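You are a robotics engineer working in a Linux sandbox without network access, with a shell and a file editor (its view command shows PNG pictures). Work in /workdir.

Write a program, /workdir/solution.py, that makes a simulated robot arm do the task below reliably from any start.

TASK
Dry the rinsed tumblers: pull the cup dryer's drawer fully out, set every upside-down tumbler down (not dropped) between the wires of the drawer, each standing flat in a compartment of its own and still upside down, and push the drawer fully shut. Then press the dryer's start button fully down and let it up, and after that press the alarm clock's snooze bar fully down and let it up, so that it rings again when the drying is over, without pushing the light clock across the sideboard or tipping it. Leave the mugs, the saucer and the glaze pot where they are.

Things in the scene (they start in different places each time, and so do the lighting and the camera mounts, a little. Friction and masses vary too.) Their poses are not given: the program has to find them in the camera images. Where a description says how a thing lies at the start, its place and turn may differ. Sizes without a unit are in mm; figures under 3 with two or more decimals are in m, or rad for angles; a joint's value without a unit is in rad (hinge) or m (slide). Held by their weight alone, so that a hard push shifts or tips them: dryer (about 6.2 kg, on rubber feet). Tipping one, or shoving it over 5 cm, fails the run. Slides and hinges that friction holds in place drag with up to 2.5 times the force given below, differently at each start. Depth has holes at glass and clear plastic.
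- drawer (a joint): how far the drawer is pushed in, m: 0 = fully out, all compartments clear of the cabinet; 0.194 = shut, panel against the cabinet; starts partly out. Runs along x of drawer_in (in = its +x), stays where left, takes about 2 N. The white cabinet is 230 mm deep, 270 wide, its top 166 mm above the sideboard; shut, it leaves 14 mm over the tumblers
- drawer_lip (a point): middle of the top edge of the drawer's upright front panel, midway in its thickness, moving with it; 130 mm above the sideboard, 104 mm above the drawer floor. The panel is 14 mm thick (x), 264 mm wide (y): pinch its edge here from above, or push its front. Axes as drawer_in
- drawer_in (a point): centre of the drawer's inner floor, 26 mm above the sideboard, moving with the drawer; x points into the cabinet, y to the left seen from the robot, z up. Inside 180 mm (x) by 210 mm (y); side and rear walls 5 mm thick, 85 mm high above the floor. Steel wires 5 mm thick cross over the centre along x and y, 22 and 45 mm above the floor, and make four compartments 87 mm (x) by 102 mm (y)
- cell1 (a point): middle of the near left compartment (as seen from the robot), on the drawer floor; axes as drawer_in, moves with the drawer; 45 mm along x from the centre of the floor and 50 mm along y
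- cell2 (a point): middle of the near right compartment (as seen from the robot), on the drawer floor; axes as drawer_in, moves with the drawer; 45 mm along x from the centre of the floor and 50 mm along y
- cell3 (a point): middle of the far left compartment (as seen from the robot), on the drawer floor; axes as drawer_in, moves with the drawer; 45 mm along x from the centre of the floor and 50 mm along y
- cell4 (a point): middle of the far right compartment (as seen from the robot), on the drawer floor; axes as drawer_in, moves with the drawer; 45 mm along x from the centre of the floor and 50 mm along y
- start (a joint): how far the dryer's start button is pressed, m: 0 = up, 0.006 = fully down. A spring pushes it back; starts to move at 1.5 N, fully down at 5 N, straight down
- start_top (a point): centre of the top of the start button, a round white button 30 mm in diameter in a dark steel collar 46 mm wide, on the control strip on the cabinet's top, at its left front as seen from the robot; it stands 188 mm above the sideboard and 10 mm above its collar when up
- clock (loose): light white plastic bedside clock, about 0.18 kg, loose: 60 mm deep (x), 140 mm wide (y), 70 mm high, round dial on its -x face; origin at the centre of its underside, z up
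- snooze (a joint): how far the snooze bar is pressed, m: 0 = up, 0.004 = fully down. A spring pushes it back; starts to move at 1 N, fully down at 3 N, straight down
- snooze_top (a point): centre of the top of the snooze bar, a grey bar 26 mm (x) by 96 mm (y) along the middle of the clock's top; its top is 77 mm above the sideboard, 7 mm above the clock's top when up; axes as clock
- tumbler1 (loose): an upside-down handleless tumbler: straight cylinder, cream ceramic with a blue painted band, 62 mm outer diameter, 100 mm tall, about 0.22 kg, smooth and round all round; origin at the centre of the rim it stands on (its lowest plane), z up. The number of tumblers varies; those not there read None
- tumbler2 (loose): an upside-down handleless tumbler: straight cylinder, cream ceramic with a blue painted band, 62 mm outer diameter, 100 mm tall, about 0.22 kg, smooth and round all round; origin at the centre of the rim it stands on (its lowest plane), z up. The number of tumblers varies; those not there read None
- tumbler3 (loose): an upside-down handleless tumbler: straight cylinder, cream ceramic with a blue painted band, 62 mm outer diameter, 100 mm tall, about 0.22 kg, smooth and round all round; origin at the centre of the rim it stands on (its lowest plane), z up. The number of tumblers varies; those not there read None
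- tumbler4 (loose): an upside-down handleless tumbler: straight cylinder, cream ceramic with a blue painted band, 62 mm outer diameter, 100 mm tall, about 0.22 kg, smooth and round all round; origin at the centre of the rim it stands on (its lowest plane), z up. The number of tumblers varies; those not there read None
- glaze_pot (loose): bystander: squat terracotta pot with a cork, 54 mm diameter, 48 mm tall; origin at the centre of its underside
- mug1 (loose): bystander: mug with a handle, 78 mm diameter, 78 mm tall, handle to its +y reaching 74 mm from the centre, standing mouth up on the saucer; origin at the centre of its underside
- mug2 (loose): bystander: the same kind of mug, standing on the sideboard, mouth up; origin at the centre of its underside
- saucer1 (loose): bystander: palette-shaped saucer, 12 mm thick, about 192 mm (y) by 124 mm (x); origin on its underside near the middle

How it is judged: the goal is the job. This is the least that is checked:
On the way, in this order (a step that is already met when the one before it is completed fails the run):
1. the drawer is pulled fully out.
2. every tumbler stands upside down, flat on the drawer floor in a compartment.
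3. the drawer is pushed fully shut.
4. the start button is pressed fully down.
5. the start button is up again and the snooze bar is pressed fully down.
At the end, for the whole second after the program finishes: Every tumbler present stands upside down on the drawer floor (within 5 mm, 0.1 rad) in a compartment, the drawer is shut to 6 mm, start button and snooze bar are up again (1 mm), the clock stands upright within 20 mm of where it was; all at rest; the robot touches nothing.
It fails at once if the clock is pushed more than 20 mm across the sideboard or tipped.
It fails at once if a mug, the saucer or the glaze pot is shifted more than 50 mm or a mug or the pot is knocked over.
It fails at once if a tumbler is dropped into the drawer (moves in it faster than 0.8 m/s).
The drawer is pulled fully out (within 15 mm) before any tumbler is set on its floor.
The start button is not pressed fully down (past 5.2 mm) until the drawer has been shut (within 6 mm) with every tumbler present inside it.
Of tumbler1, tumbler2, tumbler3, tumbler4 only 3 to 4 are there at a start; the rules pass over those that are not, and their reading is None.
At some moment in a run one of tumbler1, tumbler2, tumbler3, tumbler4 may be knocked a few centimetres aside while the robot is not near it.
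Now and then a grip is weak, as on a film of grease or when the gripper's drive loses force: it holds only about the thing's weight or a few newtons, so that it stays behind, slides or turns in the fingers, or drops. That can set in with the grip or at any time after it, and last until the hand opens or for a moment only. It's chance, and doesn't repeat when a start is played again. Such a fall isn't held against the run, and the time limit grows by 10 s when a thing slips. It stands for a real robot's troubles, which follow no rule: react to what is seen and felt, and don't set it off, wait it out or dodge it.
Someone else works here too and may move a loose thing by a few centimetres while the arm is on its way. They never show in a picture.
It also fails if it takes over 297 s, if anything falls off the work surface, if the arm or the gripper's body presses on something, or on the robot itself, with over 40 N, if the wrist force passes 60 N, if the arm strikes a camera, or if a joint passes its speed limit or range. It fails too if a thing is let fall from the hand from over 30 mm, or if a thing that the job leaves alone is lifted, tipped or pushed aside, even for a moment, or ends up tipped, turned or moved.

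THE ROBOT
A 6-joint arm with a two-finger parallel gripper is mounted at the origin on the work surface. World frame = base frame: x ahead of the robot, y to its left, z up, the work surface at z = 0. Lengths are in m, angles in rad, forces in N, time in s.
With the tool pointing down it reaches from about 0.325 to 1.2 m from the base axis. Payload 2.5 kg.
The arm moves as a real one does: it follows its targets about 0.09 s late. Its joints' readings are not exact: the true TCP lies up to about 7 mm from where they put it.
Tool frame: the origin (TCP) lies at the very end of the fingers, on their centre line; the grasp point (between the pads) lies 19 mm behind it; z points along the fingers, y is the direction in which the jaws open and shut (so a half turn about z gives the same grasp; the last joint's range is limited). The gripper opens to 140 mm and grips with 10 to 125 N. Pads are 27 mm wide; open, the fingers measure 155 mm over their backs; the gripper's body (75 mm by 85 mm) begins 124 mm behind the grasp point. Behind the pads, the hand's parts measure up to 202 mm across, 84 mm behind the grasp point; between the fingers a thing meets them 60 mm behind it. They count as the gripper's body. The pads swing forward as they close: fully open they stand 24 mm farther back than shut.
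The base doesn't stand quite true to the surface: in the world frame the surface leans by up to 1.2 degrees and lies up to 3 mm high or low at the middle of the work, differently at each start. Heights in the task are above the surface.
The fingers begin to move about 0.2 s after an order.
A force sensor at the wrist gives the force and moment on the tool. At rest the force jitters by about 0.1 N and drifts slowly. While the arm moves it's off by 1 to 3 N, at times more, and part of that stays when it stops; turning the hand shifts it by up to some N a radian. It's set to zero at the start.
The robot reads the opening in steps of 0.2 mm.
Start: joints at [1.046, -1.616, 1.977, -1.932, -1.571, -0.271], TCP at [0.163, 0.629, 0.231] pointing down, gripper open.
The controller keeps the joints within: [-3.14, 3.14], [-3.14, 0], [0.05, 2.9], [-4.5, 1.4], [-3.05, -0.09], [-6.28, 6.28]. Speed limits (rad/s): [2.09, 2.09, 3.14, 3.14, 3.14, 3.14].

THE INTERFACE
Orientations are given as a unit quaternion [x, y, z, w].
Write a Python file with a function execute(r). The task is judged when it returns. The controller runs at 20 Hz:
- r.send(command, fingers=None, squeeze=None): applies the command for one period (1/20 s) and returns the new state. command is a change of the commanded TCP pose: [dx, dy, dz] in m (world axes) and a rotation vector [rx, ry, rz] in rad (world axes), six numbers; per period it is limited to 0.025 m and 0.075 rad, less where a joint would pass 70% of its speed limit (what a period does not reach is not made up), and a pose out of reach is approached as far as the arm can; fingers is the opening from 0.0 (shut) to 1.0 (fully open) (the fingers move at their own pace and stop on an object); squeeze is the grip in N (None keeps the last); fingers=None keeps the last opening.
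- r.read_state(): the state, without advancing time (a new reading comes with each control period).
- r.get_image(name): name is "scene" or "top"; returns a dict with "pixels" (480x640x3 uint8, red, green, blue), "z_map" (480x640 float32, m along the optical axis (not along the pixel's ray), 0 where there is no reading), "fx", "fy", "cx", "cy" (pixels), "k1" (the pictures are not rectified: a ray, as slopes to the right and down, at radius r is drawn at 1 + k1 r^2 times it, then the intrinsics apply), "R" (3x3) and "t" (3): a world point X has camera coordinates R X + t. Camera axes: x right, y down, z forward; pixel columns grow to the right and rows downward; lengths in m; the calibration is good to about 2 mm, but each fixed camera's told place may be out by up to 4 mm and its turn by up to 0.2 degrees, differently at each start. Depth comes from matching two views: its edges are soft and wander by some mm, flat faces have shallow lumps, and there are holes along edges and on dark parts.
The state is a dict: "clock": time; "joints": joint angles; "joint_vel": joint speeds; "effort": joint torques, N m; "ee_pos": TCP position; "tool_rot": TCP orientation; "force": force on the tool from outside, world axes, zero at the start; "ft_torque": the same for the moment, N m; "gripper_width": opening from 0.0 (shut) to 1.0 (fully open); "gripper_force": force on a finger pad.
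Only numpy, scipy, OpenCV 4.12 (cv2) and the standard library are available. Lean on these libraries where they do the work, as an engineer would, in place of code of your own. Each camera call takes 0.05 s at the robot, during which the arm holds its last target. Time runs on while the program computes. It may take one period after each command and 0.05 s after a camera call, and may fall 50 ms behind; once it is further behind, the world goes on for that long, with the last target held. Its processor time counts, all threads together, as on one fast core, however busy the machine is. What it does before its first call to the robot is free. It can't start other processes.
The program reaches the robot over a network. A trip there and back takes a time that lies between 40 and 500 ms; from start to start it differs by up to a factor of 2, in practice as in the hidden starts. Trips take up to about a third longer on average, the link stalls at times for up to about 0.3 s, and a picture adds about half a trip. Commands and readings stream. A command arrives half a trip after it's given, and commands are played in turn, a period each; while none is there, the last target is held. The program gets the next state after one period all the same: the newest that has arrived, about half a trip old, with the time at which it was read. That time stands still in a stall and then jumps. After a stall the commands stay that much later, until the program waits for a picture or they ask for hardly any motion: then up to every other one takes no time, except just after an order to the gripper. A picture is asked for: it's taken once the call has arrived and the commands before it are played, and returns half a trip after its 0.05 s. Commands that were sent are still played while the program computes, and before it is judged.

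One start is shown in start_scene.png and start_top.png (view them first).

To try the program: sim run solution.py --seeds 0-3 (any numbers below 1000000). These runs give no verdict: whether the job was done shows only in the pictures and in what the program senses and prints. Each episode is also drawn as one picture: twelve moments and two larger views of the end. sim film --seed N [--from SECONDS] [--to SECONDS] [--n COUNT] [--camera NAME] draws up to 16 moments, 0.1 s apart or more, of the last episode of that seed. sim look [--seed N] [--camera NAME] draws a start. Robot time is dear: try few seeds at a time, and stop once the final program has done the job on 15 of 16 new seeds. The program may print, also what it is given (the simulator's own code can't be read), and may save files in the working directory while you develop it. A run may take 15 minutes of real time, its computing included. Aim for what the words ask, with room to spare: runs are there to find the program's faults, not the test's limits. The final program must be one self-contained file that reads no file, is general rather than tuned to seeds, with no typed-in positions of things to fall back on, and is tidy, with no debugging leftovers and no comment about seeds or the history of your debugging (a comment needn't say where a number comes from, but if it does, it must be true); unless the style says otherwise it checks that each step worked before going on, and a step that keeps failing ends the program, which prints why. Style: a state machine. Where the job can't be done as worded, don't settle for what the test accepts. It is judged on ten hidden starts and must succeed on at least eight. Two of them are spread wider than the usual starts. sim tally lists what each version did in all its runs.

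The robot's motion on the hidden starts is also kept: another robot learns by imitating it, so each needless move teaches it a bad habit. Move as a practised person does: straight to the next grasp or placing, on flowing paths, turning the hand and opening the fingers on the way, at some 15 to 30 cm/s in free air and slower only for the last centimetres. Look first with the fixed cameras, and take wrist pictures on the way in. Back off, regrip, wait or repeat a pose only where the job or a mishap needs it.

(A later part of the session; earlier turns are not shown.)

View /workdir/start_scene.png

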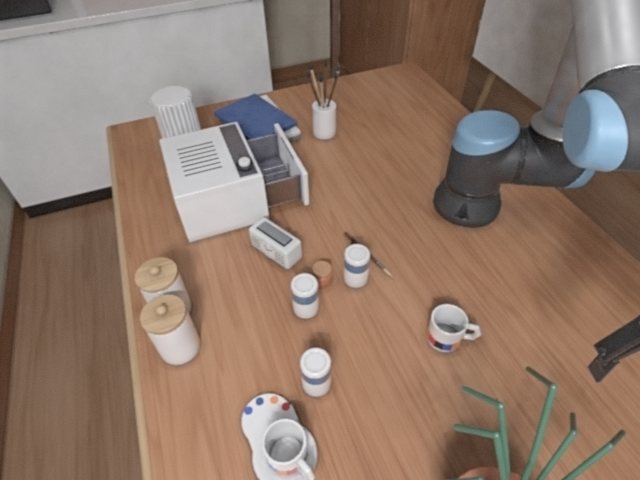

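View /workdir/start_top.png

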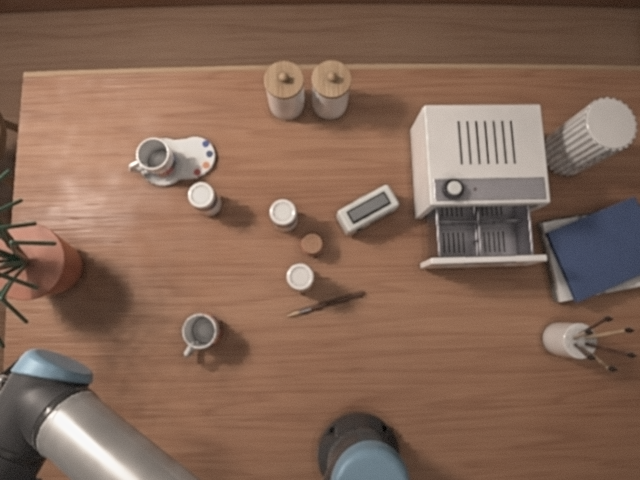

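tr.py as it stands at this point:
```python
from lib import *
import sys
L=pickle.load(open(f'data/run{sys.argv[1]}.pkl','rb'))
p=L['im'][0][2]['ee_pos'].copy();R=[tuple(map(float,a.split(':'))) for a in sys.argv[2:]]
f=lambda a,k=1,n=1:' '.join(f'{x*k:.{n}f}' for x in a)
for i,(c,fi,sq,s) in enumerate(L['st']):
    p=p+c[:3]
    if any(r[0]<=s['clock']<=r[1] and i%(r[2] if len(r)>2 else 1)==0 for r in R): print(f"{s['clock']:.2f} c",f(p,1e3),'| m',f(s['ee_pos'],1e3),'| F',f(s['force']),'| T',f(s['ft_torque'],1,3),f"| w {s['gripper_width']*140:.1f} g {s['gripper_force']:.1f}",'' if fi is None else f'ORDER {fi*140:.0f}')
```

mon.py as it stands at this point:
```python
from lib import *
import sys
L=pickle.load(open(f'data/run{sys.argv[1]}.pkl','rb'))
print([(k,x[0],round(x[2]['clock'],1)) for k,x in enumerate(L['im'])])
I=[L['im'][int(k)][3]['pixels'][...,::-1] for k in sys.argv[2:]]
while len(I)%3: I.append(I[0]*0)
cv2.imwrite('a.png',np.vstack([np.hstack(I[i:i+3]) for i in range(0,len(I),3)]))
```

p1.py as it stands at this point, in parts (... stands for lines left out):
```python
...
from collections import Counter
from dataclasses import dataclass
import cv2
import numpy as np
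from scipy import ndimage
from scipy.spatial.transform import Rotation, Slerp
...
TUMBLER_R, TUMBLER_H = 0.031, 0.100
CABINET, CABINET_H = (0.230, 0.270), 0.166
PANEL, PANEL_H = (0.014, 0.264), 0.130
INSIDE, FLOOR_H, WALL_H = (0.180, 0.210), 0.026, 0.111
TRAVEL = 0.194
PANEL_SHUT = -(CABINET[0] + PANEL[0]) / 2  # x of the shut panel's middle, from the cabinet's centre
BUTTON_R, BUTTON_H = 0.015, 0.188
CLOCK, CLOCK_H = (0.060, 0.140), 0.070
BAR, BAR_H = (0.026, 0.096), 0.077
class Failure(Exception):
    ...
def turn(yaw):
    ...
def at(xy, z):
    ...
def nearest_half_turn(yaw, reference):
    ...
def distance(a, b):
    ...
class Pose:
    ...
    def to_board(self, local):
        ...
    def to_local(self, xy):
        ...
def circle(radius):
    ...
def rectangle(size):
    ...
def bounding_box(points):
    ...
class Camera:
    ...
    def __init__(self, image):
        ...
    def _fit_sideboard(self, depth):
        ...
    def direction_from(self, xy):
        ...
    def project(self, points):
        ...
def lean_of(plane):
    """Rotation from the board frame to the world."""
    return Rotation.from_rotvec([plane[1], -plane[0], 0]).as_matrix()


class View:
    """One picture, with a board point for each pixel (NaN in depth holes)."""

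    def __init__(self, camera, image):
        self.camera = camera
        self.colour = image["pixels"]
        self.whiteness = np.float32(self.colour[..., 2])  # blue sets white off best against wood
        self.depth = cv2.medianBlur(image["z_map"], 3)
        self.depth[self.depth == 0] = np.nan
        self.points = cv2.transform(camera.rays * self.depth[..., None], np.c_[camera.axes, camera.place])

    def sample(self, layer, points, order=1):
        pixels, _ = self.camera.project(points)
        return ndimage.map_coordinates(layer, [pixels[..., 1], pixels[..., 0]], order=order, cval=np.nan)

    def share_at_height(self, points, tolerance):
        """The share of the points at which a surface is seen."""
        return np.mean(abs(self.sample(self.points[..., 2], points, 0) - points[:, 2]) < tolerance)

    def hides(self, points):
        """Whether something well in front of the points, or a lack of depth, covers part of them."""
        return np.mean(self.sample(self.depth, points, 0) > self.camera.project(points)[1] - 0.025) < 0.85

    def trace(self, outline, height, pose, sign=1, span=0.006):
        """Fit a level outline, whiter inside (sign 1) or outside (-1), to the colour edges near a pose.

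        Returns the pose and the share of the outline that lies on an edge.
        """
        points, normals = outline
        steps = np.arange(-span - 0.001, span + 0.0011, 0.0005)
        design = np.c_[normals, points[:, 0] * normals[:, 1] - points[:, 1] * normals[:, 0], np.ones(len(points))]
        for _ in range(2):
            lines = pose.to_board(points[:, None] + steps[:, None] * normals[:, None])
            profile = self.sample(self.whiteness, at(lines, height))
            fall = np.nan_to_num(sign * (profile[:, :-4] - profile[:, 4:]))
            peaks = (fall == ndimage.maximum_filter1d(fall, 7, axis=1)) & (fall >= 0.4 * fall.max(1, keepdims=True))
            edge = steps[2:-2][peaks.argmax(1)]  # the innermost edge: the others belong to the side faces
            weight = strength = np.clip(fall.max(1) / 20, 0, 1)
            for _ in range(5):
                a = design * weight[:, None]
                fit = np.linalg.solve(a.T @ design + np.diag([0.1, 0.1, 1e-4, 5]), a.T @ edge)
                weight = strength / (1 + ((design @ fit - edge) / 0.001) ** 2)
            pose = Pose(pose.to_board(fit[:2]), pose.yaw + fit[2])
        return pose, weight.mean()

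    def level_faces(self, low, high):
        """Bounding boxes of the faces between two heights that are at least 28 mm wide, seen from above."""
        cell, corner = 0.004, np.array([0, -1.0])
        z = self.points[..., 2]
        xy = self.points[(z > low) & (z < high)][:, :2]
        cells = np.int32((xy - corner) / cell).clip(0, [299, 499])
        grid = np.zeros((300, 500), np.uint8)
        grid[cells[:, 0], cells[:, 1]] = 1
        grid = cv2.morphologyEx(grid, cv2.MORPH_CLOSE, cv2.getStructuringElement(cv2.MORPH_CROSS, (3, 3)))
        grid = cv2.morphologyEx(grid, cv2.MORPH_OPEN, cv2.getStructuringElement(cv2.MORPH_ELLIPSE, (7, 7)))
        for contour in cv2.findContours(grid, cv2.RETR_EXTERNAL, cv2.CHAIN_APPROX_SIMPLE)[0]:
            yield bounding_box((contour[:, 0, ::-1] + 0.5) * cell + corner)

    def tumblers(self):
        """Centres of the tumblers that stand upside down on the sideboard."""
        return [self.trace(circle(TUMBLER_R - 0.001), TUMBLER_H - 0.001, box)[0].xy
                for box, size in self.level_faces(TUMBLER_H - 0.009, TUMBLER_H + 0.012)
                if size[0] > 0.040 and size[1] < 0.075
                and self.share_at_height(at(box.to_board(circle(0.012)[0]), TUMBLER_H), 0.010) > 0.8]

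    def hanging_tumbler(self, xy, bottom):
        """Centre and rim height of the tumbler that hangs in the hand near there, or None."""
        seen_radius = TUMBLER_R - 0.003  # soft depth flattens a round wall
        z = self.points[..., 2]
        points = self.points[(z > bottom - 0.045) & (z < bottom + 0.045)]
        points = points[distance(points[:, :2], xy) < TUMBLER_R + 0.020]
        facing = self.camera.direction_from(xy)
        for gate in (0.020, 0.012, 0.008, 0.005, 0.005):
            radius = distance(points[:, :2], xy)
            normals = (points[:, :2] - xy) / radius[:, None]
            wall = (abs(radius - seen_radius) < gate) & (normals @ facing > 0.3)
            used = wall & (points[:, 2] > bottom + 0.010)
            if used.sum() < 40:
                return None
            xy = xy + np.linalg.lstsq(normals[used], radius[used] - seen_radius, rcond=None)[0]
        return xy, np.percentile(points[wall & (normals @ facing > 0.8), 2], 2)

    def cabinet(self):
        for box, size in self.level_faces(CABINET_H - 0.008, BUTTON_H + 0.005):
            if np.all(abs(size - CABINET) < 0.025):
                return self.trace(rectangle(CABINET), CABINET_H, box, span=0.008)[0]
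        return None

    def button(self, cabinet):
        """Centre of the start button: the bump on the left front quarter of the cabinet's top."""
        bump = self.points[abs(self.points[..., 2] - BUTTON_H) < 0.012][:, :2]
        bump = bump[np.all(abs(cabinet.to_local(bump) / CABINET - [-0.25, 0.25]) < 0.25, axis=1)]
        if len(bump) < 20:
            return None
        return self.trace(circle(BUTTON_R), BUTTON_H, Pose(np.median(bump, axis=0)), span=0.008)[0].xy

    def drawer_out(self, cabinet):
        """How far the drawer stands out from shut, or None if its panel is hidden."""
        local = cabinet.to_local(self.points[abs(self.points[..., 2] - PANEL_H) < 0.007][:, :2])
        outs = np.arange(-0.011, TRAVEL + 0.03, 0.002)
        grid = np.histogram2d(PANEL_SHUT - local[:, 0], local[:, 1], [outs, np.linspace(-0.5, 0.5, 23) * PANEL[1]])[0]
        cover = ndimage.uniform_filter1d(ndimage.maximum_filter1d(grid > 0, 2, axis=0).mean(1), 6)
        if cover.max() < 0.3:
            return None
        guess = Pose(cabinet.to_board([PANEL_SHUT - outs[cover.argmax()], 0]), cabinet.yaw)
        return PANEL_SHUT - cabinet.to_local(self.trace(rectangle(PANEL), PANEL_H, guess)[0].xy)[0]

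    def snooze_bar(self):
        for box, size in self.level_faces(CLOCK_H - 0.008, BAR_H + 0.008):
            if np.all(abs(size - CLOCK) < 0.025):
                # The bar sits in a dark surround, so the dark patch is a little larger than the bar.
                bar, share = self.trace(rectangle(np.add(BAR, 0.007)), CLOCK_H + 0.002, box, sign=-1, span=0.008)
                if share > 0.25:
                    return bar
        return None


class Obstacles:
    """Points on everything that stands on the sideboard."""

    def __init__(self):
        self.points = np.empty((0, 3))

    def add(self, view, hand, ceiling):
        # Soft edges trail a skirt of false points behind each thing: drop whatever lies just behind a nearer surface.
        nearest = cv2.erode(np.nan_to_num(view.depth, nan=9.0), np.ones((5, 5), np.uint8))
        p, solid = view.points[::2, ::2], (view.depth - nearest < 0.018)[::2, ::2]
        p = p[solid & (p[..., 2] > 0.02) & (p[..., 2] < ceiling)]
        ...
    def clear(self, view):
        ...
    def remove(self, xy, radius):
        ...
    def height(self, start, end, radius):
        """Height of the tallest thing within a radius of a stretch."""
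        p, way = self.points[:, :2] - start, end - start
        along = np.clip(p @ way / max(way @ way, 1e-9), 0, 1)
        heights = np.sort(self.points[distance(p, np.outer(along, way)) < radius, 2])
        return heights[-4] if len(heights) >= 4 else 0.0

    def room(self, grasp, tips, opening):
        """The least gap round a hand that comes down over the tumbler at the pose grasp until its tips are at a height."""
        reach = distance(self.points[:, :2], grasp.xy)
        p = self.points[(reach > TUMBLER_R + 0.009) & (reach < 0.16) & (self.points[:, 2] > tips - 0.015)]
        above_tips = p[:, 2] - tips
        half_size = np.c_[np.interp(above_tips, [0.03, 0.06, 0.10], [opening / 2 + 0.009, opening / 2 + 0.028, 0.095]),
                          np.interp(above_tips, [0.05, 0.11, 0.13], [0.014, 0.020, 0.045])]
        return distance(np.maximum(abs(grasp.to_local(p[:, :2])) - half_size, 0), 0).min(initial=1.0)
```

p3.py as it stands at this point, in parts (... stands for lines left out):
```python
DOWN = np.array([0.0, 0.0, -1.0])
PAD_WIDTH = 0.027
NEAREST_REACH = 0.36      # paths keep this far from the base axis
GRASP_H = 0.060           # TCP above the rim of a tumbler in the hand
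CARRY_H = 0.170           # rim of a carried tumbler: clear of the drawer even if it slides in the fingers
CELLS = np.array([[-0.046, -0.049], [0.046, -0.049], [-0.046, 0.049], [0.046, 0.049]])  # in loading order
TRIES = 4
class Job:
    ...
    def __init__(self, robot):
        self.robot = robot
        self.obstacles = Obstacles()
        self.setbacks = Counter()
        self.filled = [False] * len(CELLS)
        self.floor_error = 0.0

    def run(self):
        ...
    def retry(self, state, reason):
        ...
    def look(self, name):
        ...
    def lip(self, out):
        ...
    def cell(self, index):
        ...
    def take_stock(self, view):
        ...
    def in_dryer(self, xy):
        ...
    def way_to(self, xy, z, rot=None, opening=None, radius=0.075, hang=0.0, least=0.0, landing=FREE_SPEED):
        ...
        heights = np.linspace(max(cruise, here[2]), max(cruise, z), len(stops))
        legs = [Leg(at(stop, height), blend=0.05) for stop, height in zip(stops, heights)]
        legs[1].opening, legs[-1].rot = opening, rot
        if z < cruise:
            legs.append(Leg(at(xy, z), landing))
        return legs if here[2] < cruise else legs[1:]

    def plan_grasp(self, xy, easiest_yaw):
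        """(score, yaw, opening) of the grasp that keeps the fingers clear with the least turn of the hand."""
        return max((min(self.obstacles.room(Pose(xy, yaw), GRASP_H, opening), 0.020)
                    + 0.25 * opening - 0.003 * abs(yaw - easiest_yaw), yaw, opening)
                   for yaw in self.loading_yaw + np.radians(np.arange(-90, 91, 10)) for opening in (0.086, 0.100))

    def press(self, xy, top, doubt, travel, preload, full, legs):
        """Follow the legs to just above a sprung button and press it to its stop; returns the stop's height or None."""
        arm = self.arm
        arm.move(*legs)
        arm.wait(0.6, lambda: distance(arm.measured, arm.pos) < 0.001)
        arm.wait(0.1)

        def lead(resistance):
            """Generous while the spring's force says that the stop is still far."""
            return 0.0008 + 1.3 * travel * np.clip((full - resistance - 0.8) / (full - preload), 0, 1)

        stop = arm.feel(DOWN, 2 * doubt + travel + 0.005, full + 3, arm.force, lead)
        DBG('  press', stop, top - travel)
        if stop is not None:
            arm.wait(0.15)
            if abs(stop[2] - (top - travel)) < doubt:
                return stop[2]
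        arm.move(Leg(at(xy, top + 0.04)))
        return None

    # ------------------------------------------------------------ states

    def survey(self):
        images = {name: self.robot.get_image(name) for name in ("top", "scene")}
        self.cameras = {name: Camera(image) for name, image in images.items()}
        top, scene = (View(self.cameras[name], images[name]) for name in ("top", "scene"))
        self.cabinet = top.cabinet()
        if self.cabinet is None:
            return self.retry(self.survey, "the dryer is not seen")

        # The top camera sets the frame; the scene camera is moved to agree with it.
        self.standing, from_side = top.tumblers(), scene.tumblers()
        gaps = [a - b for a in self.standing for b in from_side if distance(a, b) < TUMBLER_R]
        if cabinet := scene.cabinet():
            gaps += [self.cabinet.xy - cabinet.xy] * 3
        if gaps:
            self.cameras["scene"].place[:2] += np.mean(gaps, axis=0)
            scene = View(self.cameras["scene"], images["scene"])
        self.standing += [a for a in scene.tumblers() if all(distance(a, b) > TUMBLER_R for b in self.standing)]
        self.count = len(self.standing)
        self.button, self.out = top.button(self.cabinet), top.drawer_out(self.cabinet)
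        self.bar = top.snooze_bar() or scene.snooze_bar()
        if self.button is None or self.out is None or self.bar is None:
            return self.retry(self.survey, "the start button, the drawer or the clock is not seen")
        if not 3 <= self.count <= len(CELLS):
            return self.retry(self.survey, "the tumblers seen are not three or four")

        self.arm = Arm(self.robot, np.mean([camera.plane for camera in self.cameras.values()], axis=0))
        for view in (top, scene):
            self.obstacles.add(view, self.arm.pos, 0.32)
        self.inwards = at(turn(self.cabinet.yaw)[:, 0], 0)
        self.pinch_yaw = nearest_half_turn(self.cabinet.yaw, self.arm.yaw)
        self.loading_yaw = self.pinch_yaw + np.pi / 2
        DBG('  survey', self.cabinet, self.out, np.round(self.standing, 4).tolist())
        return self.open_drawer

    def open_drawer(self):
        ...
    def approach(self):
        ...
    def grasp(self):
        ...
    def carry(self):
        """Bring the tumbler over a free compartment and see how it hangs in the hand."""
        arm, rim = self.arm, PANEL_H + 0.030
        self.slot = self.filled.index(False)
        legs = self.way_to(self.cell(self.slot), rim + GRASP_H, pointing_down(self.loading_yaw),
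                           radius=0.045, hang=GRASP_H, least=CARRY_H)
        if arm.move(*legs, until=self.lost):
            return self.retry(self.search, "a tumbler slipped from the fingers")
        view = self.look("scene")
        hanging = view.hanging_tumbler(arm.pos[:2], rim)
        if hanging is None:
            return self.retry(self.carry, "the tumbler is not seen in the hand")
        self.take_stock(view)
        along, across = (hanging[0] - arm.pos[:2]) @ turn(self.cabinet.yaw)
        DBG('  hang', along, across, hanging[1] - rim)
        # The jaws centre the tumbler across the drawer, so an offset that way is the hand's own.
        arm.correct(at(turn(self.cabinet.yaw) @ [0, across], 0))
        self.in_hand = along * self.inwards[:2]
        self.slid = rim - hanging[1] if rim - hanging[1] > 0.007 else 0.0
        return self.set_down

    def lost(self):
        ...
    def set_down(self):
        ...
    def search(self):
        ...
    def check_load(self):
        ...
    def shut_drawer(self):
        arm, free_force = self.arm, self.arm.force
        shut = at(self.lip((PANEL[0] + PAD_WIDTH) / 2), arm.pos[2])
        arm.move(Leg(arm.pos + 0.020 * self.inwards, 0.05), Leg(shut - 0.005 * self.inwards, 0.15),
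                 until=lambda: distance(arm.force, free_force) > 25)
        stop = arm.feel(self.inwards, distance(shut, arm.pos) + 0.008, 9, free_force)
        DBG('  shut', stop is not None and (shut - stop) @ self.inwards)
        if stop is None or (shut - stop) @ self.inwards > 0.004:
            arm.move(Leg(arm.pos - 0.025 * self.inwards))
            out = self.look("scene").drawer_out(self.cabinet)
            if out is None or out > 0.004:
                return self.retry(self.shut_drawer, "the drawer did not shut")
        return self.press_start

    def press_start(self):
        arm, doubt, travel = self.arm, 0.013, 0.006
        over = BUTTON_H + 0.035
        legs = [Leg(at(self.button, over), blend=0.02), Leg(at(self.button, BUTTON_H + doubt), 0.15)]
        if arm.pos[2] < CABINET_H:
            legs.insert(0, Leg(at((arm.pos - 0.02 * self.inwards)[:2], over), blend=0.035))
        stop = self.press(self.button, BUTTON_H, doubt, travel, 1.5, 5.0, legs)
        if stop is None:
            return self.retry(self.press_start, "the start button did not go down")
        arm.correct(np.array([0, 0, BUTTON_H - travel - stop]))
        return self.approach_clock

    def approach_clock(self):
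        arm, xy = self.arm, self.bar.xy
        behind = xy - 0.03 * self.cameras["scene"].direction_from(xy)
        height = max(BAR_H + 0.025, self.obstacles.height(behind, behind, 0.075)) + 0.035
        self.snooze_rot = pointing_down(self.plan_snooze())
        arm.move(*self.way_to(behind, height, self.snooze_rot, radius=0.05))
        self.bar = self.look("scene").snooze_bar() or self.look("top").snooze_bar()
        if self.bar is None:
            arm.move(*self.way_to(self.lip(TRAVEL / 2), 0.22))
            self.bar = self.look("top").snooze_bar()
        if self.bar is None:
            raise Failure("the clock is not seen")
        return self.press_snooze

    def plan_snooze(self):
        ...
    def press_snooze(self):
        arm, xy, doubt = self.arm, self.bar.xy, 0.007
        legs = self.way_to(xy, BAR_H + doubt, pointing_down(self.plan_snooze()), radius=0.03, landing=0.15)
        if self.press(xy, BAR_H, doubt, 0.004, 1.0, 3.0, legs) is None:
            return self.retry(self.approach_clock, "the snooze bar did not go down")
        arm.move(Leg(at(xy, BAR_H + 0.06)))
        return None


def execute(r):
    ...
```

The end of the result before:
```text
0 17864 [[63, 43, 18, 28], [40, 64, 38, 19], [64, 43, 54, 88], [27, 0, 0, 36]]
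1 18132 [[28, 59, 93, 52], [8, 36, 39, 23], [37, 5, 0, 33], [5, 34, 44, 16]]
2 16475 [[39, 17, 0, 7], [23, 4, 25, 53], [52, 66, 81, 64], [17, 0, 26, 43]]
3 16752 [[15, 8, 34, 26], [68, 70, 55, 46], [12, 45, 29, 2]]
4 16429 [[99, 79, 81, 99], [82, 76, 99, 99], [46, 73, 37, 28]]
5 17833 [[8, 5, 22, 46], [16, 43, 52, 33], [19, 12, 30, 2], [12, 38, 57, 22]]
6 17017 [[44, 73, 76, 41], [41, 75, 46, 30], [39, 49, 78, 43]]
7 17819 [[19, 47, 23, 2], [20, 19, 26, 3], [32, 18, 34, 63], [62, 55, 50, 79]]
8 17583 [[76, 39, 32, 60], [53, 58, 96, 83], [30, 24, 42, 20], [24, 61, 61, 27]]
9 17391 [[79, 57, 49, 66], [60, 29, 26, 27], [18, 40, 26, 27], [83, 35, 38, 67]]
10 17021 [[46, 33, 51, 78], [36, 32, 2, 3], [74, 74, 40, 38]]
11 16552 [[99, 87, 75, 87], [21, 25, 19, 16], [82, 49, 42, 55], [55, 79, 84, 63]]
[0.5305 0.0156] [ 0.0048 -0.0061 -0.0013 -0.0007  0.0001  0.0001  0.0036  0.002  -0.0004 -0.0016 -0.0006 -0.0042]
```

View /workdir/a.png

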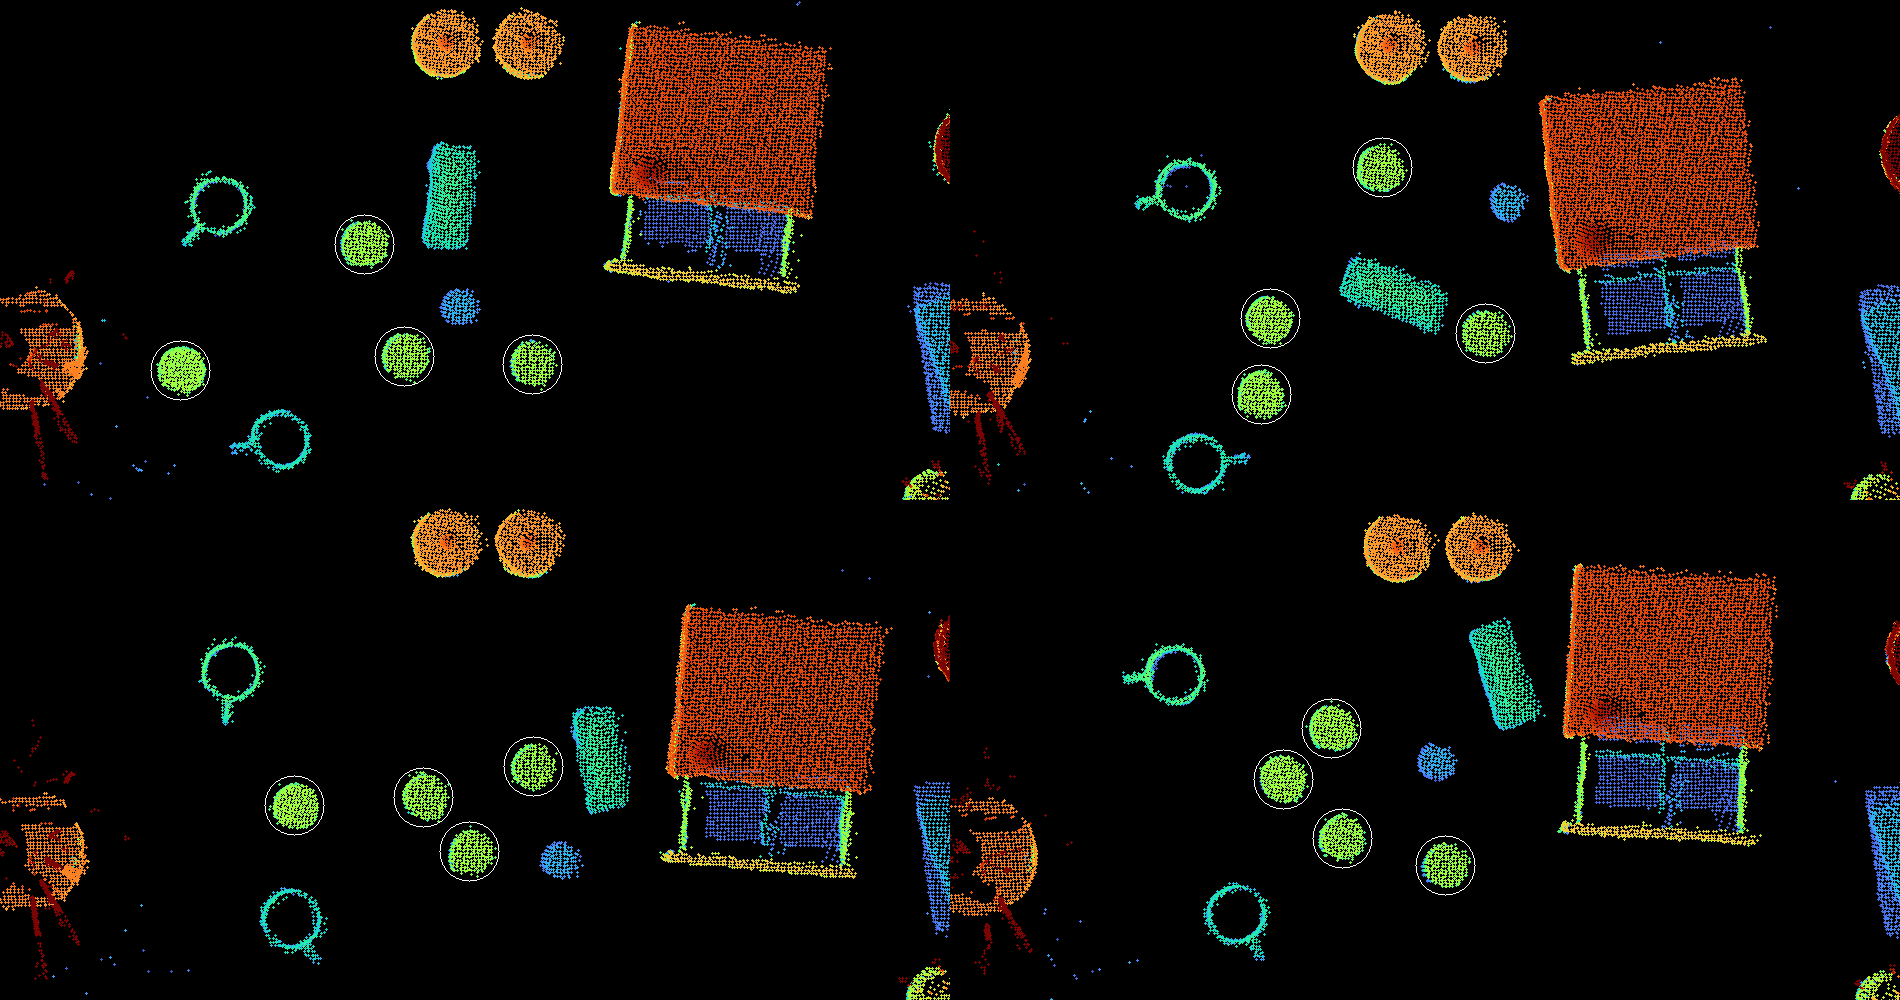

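```bash
cd /workdir; cat > ed.py <<'E'
def sub(f,*pairs):
    s=open(f).read()
    for a,b in zip(pairs[::2],pairs[1::2]):
        assert a in s,(f,a)
        s=s.replace(a,b)
    open(f,'w').write(s)
def between(f,a,b,new):
    s=open(f).read();i=s.index(a);j=s.index(b,i)
    open(f,'w').write(s[:i]+new+s[j:])
E
python3 - <<'E'
from ed import *
sub('p1.py','''        return distance(np.maximum(abs(grasp.to_local(p[:, :2])) - half_size, 0), 0).min(initial=1.0)
''','''        gaps = np.sort(distance(np.maximum(abs(grasp.to_local(p[:, :2])) - half_size, 0), 0))
        return gaps[self.STRAYS] if len(gaps) > self.STRAYS else 1.0
''','heights[-4] if len(heights) >= 4 else 0.0','heights[-1 - self.STRAYS] if len(heights) > self.STRAYS else 0.0',
'''stands on the sideboard."""

    def __init__''','''stands on the sideboard."""

    STRAYS = 2  # so many points may be noise

    def __init__''')
between('p3.py','    def plan_grasp','    # ------------------------------------------------------------ states','''    def plan_grasp(self, xy, easiest_yaw):
        """(score, yaw, opening) of the grasp that keeps the fingers clear with the least turn of the hand."""
        # Until a tumbler has been seen in the hand, the hand's place across the drawer is doubtful: close the jaws that way.
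        doubt = 0.0 if self.hand_seen else 0.008
        return max((min(self.obstacles.room(Pose(xy, yaw), GRASP_H, opening), 0.018 + doubt / 2) + 0.25 * opening
                    - 0.003 * abs(yaw - easiest_yaw) - doubt * abs(np.sin(yaw - self.loading_yaw)), yaw, opening)
                   for yaw in self.loading_yaw + np.radians(np.arange(-90, 91, 10)) for opening in (0.086 + doubt, 0.100))

    def press(self, doubt, travel, preload, full):
        """From doubt above a sprung button, press it to its stop; returns the stop's height or None."""
        arm = self.arm
        arm.wait(0.6, lambda: distance(arm.measured, arm.pos) < 0.001)
        forces, sprung = [], []
        arm.wait(0.15, lambda: forces.append(arm.force))

        def lead(resistance):
            """Generous while the spring's force says that the stop is still far."""
            if resistance > preload:
                sprung.append(arm.measured[2])
            return 0.0010 + 1.3 * travel * np.clip((full - resistance - 0.7) / (full - preload), 0, 1)

        stop = arm.feel(DOWN, 2 * doubt + travel + 0.008, full + 3, np.median(forces, axis=0), lead)
        DBG('  press', stop, sprung and sprung[0] - sprung[-1])
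        if stop is None or not sprung or sprung[0] - stop[2] < 0.3 * travel:
            return None
        arm.wait(0.1)
        return stop[2]

''')
between('p3.py','    def press_start','    def approach_clock','''    def press_start(self):
        arm, doubt, travel = self.arm, 0.014, 0.006
        over = BUTTON_H + 0.035
        back = arm.pos - (0.02 * self.inwards if arm.pos[2] < CABINET_H else 0)
        arm.move(Leg(at(back[:2], over), blend=0.035), Leg(at(self.button, over), blend=0.02),
                 Leg(at(self.button, BUTTON_H + doubt), 0.15))
        stop = self.press(doubt, travel, preload=1.5, full=5.0)
        if stop is None:
            return self.retry(self.press_start, "the start button did not go down")
        arm.correct(np.array([0, 0, BUTTON_H - travel - stop]))
        return self.approach_clock

''')
sub('p3.py','''        legs = self.way_to(xy, BAR_H + doubt, pointing_down(self.plan_snooze()), radius=0.03, landing=0.15)
        if self.press(xy, BAR_H, doubt, 0.004, 1.0, 3.0, legs) is None:''','''        arm.move(*self.way_to(xy, BAR_H + doubt, pointing_down(self.plan_snooze()), radius=0.03, landing=0.15))
        if self.press(doubt, travel=0.004, preload=1.0, full=3.0) is None:''',
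'0.049]','0.051]',
'''        self.floor_error = 0.0
''','''        self.floor_error = 0.0
        self.hand_seen = False
''','''        self.in_hand = along''','''        self.hand_seen = True
        self.in_hand = along''',
'''        if gaps:
            self.cameras["scene"].place[:2] += np.mean(gaps, axis=0)
            scene = View(self.cameras["scene"], images["scene"])
''','''        gap = np.mean(gaps, axis=0) if gaps else np.zeros(2)
        self.cameras["scene"].place[:2] += gap
        scene = View(self.cameras["scene"], images["scene"])
''','''        self.arm = Arm(self.robot, np.mean([camera.plane for camera in self.cameras.values()], axis=0))
''','''        # The arm starts out trusting both cameras alike; amid the work the sideboard is within 3 mm of z = 0.
        plane = np.mean([camera.plane for camera in self.cameras.values()], axis=0)
        level = plane @ at((self.cabinet.xy + np.mean(self.standing, axis=0)) / 2, 1)
        plane[2] += np.clip(level, -0.003, 0.003) - level
        self.arm = Arm(self.robot, plane)
        self.arm.correct(at(gap / 2, 0))
''','shut - 0.005 * self.inwards','shut - 0.004 * self.inwards')
E
cat p1.py p2.py p3.py log.py > dev.py; time sim run dev.py --seeds 2-7 > o.txt; grep -v -e '  > ' -e stock o.txt
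```

```text
seed 2: stopped at 25.35 s: the force at the wrist passed 60 N (25.35 s, 0.19 s of it while the program computed)
  peaks (forces smoothed over 0.04 s; joint_speed as a share of its limit): {'wrist_N': 60.64, 'joint_speed': 0.39}; upsets: ['tumbler1 was moved 19 mm at 10.8 s']
  printed:
      survey Pose(xy=array([ 0.6527, -0.2835]), yaw=np.float64(-0.09805106345701736)) 0.0972 [[0.5647, 0.0392], [0.5237, 0.1848], [0.5124, 0.3568], [0.4515, 0.1243]]
      pinch -0.0017
      stop 0.0
      grasp [0.4519 0.1258] 0.0 0.1 0.0215
      hang -0.0006 0.0039 0.0055
      contact [ 0.3845 -0.3082  0.0876] 0.086
      grasp [0.5412 0.177 ] 0.0 0.1 0.0472
      hang -0.0001 0.0003 0.0063
      contact [ 0.6782 -0.3381  0.2153] 0.0868
    Trying again: a tumbler did not come down on the drawer floor.
    log 62489
seed 3: ran (55.29 s, 0.23 s of it while the program computed)
  peaks (forces smoothed over 0.04 s; joint_speed as a share of its limit): {'wrist_N': 20.67, 'joint_speed': 0.4}; upsets: ['tumbler1 was moved 25 mm at 2.4 s', 'tumbler4 knocked at 29.9 s']
  printed:
      survey Pose(xy=array([ 0.6715, -0.2783]), yaw=np.float64(0.025098364666311025)) 0.1223 [[0.4943, 0.0984], [0.4896, 0.2422], [0.368, 0.3396]]
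      pinch -0.0029
      stop 0.0013
      grasp [0.4817 0.1222] 0.0 0.1 0.0238
      hang 0.0015 0.0044 0.0072
      contact [ 0.4063 -0.3359  0.0858] 0.086
      grasp [0.4893 0.2439] 0.0 0.1 0.055
      hang 0.0023 0.002 0.0077
      contact [ 0.4974 -0.3336  0.0857] 0.0859
      grasp [0.3553 0.3953] 0.0 0.1 0.0195
      hang 0.0064 -0.0004 0.0041
      contact [ 0.3989 -0.2341  0.0878] 0.0858
      shut -0.0017
      press [ 0.5889 -0.1951  0.186 ] 0.0058
      press [0.5718 0.0122 0.0725] 0.0038
    Done.
    log 24496
seed 4: ran (56.24 s, 0.12 s of it while the program computed)
  peaks (forces smoothed over 0.04 s; joint_speed as a share of its limit): {'wrist_N': 20.4, 'joint_speed': 0.41}
  printed:
      survey Pose(xy=array([ 0.7129, -0.3251]), yaw=np.float64(-0.10421583788214794)) 0.0981 [[0.5885, 0.2494], [0.4449, 0.4639], [0.3792, 0.2717]]
      pinch -0.007
      stop 0.0016
      grasp [0.3787 0.2696] 0.0 0.1 0.0442
      hang 0.0039 0.0053 0.0084
      contact [ 0.4401 -0.3477  0.0866] 0.086
      grasp [0.5879 0.2492] 0.0 0.1 0.0818
      hang 0.0044 0.0019 0.003
      contact [ 0.5312 -0.3573  0.0865] 0.0863
      grasp [0.4444 0.4611] 0.0 0.1 0.0882
      hang 0.002 -0.0029 0.0071
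      contact [ 0.4526 -0.2465  0.0867] 0.0864
      shut -0.0012
      press [ 0.6398 -0.2314  0.1892] 0.0053
      press [0.7132 0.0098 0.0724] 0.0038
    Done.
    log 91010
seed 5: ran (63.58 s, 0.53 s of it while the program computed)
  peaks (forces smoothed over 0.04 s; joint_speed as a share of its limit): {'wrist_N': 24.24, 'joint_speed': 0.4}; upsets: ['tumbler4 knocked at 54.0 s']
  printed:
      survey Pose(xy=array([ 0.7341, -0.2133]), yaw=np.float64(-0.05380787072255604)) 0.1254 [[0.6686, 0.1886], [0.496, 0.4364], [0.4422, -0.0055], [0.3835, 0.2999]]
      pinch -0.0007
      stop -0.0028
      grasp [ 0.4443 -0.0033] 1.0472 0.1 0.0263
      hang -0.007 0.0071 0.0036
      contact [ 0.4736 -0.2503  0.0863] 0.086
      grasp [0.6675 0.1894] 0.0 0.1 0.0209
      hang 0.0009 0.0013 0.0051
      contact [ 0.5576 -0.2548  0.0861] 0.0862
      grasp [0.3834 0.2994] 0.0 0.1 0.0576
      hang 0.0018 -0.0011 0.0095
      contact [ 0.4703 -0.1479  0.0864] 0.0862
      grasp [0.4941 0.4349] 0.0 0.1 0.0635
      hang 0.0003 -0.0005 0.005
      contact [ 0.5637 -0.153   0.0862] 0.0863
      shut -0.0013
      press [ 0.6566 -0.1244  0.1861] 0.0059
      press [0.5669 0.1546 0.0722] 0.0039
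    Done.
    log 42789
seed 6: ran (55.82 s, 0.21 s of it while the program computed)
  peaks (forces smoothed over 0.04 s; joint_speed as a share of its limit): {'wrist_N': 23.35, 'joint_speed': 0.39}; upsets: ['tumbler1 knocked at 17.7 s']
  printed:
      survey Pose(xy=array([ 0.7023, -0.239 ]), yaw=np.float64(-0.02871943807843351)) 0.0781 [[0.6071, 0.3191], [0.5298, 0.1257], [0.4835, 0.3783]]
      pinch -0.0003
      stop -0.0009
      grasp [0.5294 0.1252] 0.0 0.1 0.0481
      hang 0.0061 0.0082 0.0049
      contact [ 0.4298 -0.2821  0.0859] 0.086
      grasp [0.6069 0.3167] 0.0 0.1 0.0807
      hang 0.0052 -0.0011 0.0023
      contact [ 0.5226 -0.2847  0.0855] 0.086
      grasp [0.4975 0.4353] 1.2217 0.1 0.0204
      hang 0.0111 0.0025 0.0057
      contact [ 0.4277 -0.18    0.0852] 0.0857
      shut -0.0015
      press [ 0.6235 -0.1514  0.1841] 0.0048
      press [0.6624 0.0227 0.0726] 0.0038
    Done.
    log 76171
seed 7: stopped at 43.91 s: the force at the wrist passed 60 N (43.91 s, 0.53 s of it while the program computed)
  peaks (forces smoothed over 0.04 s; joint_speed as a share of its limit): {'wrist_N': 65.75, 'joint_speed': 0.41}; upsets: ['tumbler2 knocked at 27.1 s']
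  printed:
      survey Pose(xy=array([ 0.7109, -0.2082]), yaw=np.float64(-0.0665447254389141)) 0.1127 [[0.616, 0.241], [0.548, 0.3059], [0.4692, 0.2272], [0.4326, 0.0892]]
      pinch -0.0058
      stop 0.0001
      grasp [0.4321 0.0904] 0.0 0.1 0.0497
      hang 0.0007 0.0038 0.0047
      contact [ 0.4422 -0.2413  0.0864] 0.086
      grasp [0.4701 0.2288] 0.0 0.1 0.0322
      hang -0.0013 0.0022 0.0071
      contact [ 0.5361 -0.2476  0.0864] 0.0862
      grasp [0.5693 0.2189] -0.5236 0.1 0.022
      hang -0.002 -0.002 0.0065
      contact [ 0.4518 -0.1397  0.0865] 0.0863
      grasp [0.5486 0.308 ] 0.0 0.1 0.1056
    log 67818
seed 2 drawn, picture: /workdir/pics/film_22_2.png
seed 3 drawn, picture: /workdir/pics/film_22_3.png
seed 4 drawn, picture: /workdir/pics/film_22_4.png
seed 5 drawn, picture: /workdir/pics/film_22_5.png
seed 6 drawn, picture: /workdir/pics/film_22_6.png
seed 7 drawn, picture: /workdir/pics/film_22_7.png
6 run

real	1m57.241s
user	0m0.027s
sys	0m0.011s
```

```bash
cd /workdir; grep -e ^seed -e stock o.txt | sed 's/\[\[.*\]\]//' ; python3 tr.py 67818 40:44:3; python3 mon.py 62489 4 5 6; cp a.png b.png; python3 mon.py 67818 7 8 9; python3 -c "
import cv2,numpy as np;cv2.imwrite('a.png',np.vstack([cv2.imread('b.png'),cv2.imread('a.png')]))"
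```

View /workdir/a.png

```text
seed 2: stopped at 25.35 s: the force at the wrist passed 60 N (25.35 s, 0.19 s of it while the program computed)
      stock  0 [0 0 0 0] 0.1938
      stock  0 [0 0 0 0] 0.1942
      stock  0 [1 0 0 0] -0.0068
      stock  0 [1 0 0 0] 0.1936
seed 3: ran (55.29 s, 0.23 s of it while the program computed)
      stock  0 [0 0 0 0] None
      stock  0 [0 0 0 0] 0.194
      stock  0 [1 0 0 0] 0.1934
      stock  0 [1 0 0 0] 0.1936
      stock  0 [1 1 0 0] 0.1938
      stock [] 0 [1 1 0 0] 0.1936
      stock [] 0 [1 1 1 0] 0.1936
seed 4: ran (56.24 s, 0.12 s of it while the program computed)
      stock  0 [0 0 0 0] 0.1923
      stock  0 [0 0 0 0] 0.1924
      stock  0 [1 0 0 0] None
      stock  0 [1 0 0 0] 0.1921
      stock  0 [1 1 0 0] 0.1922
      stock [] 0 [1 1 0 0] 0.1923
      stock [] 0 [1 1 1 0] 0.1921
seed 5: ran (63.58 s, 0.53 s of it while the program computed)
      stock  0 [0 0 0 0] 0.1918
      stock  0 [0 0 0 0] 0.1927
      stock  0 [1 0 0 0] 0.1922
      stock  0 [1 0 0 0] 0.1924
      stock  0 [1 1 0 0] 0.1926
      stock  0 [1 1 0 0] 0.1923
      stock  0 [1 1 1 0] 0.1923
      stock [] 0 [1 1 1 0] 0.1925
      stock [] 0 [1 1 1 1] 0.192
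seed 6: ran (55.82 s, 0.21 s of it while the program computed)
      stock  0 [0 0 0 0] None
      stock  0 [0 0 0 0] 0.1924
      stock  0 [1 0 0 0] None
      stock  0 [1 0 0 0] 0.1922
      stock  0 [1 1 0 0] 0.192
      stock [] 0 [1 1 0 0] 0.1926
      stock [] 0 [1 1 1 0] 0.1922
seed 7: stopped at 43.91 s: the force at the wrist passed 60 N (43.91 s, 0.53 s of it while the program computed)
      stock  0 [0 0 0 0] 0.1946
      stock  0 [0 0 0 0] 0.1946
      stock  0 [1 0 0 0] 0.1945
      stock  0 [1 0 0 0] 0.1945
      stock  0 [1 1 0 0] 0.1945
      stock  0 [1 1 0 0] 0.195
      stock  0 [1 1 1 0] 0.1256
seed 2 drawn, picture: /workdir/pics/film_22_2.png
seed 3 drawn, picture: /workdir/pics/film_22_3.png
seed 4 drawn, picture: /workdir/pics/film_22_4.png
seed 5 drawn, picture: /workdir/pics/film_22_5.png
seed 6 drawn, picture: /workdir/pics/film_22_6.png
seed 7 drawn, picture: /workdir/pics/film_22_7.png
40.02 c 552.6 303.0 66.3 | m 552.5 302.6 89.8 | F -0.3 -0.6 1.0 | T -0.038 0.003 0.013 | w 100.0 g 0.0 
40.17 c 552.7 303.0 65.3 | m 552.4 302.9 69.6 | F -0.6 0.6 -1.0 | T -0.043 0.019 -0.010 | w 100.0 g 0.0 
40.33 c 552.7 303.0 65.3 | m 552.4 302.9 65.1 | F -0.2 0.0 -0.1 | T -0.048 0.023 -0.009 | w 100.0 g 0.0 
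40.48 c 552.7 303.0 65.3 | m 552.6 303.0 65.2 | F -0.4 0.4 -0.2 | T -0.026 0.019 -0.025 | w 81.9 g 0.0 
40.62 c 552.7 303.0 65.3 | m 552.9 303.0 65.5 | F 0.2 -0.5 1.7 | T -0.106 -0.128 -0.031 | w 61.3 g 15.8 
40.77 c 552.6 302.9 69.2 | m 552.9 303.0 65.5 | F 0.2 -0.2 1.8 | T -0.081 -0.134 -0.024 | w 61.3 g 15.8 
40.92 c 552.4 302.6 90.0 | m 552.3 302.9 66.9 | F -0.4 0.0 -3.7 | T -0.038 0.038 -0.009 | w 61.3 g 15.5 
41.08 c 552.1 302.0 128.4 | m 551.9 302.6 82.1 | F -0.2 0.4 -4.0 | T -0.037 -0.004 -0.010 | w 61.3 g 15.5 
41.23 c 551.6 301.3 173.2 | m 551.7 302.1 115.2 | F -0.2 -0.2 -2.7 | T -0.029 0.034 -0.014 | w 61.3 g 15.5 
41.38 c 551.2 300.6 217.9 | m 551.7 301.5 159.3 | F -0.4 -0.4 -1.9 | T -0.045 0.044 -0.002 | w 61.3 g 15.5 
41.52 c 551.1 298.0 257.5 | m 551.4 300.8 204.1 | F -0.8 0.5 -2.8 | T -0.044 0.051 -0.002 | w 61.3 g 15.5 
41.67 c 552.7 283.9 279.8 | m 551.3 299.3 246.5 | F -0.7 1.1 -0.5 | T 0.118 0.073 -0.003 | w 61.3 g 15.5 
41.83 c 556.4 255.7 288.8 | m 552.3 288.9 274.1 | F -0.5 1.1 -1.4 | T 0.126 0.058 0.007 | w 61.3 g 15.5 
41.98 c 562.1 212.7 288.4 | m 555.3 265.3 286.9 | F -0.5 1.8 -1.8 | T 0.248 0.067 0.000 | w 61.3 g 15.5 
42.12 c 568.1 168.3 287.7 | m 560.5 226.0 288.4 | F 0.3 1.1 -2.3 | T -0.013 0.043 -0.006 | w 61.3 g 15.5 
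42.27 c 574.0 124.0 287.1 | m 566.0 184.2 287.7 | F -0.5 -0.2 -2.0 | T -0.052 0.013 -0.007 | w 61.3 g 15.5 
42.42 c 580.0 79.6 286.4 | m 572.2 137.4 287.0 | F -1.0 -0.1 -1.9 | T -0.049 0.031 0.003 | w 61.3 g 15.5 
42.57 c 585.9 35.2 285.8 | m 577.9 95.5 286.4 | F -0.1 -0.1 -2.7 | T -0.054 0.029 -0.003 | w 61.3 g 15.5 
42.73 c 591.8 -9.1 285.1 | m 584.1 48.7 285.7 | F -0.3 1.1 -1.9 | T -0.059 0.034 0.002 | w 61.3 g 15.5 
42.88 c 597.8 -53.5 284.5 | m 590.1 4.4 285.1 | F -1.3 -1.1 -1.2 | T -0.060 0.016 -0.002 | w 61.3 g 15.5 
43.02 c 603.7 -97.9 283.8 | m 596.0 -40.0 284.4 | F -0.4 -0.0 -1.8 | T -0.065 0.024 -0.018 | w 61.3 g 15.5 
43.17 c 608.5 -133.4 279.2 | m 602.0 -84.3 283.8 | F 1.1 -0.6 -2.0 | T -0.091 0.014 0.007 | w 61.3 g 15.5 
43.33 c 611.2 -152.2 262.3 | m 607.3 -123.8 281.3 | F 0.0 -1.9 -1.3 | T -0.326 -0.008 -0.009 | w 61.3 g 15.5 
43.36 c 612.3 -158.0 234.4 | m 608.3 -130.5 279.4 | F -0.2 -0.9 -1.5 | T -0.290 -0.027 -0.005 | w 61.3 g 15.5 
43.62 c 612.5 -157.8 219.5 | m 610.8 -152.0 261.8 | F -0.5 -0.1 -3.0 | T -0.090 0.022 -0.019 | w 61.3 g 15.5 
[(0, 'top', 0.1), (1, 'scene', 0.3), (2, 'scene', 5.0), (3, 'scene', 10.3), (4, 'scene', 14.8), (5, 'scene', 19.8), (6, 'scene', 24.8)]
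[(0, 'top', 0.1), (1, 'scene', 0.3), (2, 'scene', 5.1), (3, 'scene', 10.1), (4, 'scene', 14.4), (5, 'scene', 19.5), (6, 'scene', 24.1), (7, 'scene', 29.6), (8, 'scene', 34.1), (9, 'scene', 39.0)]
```

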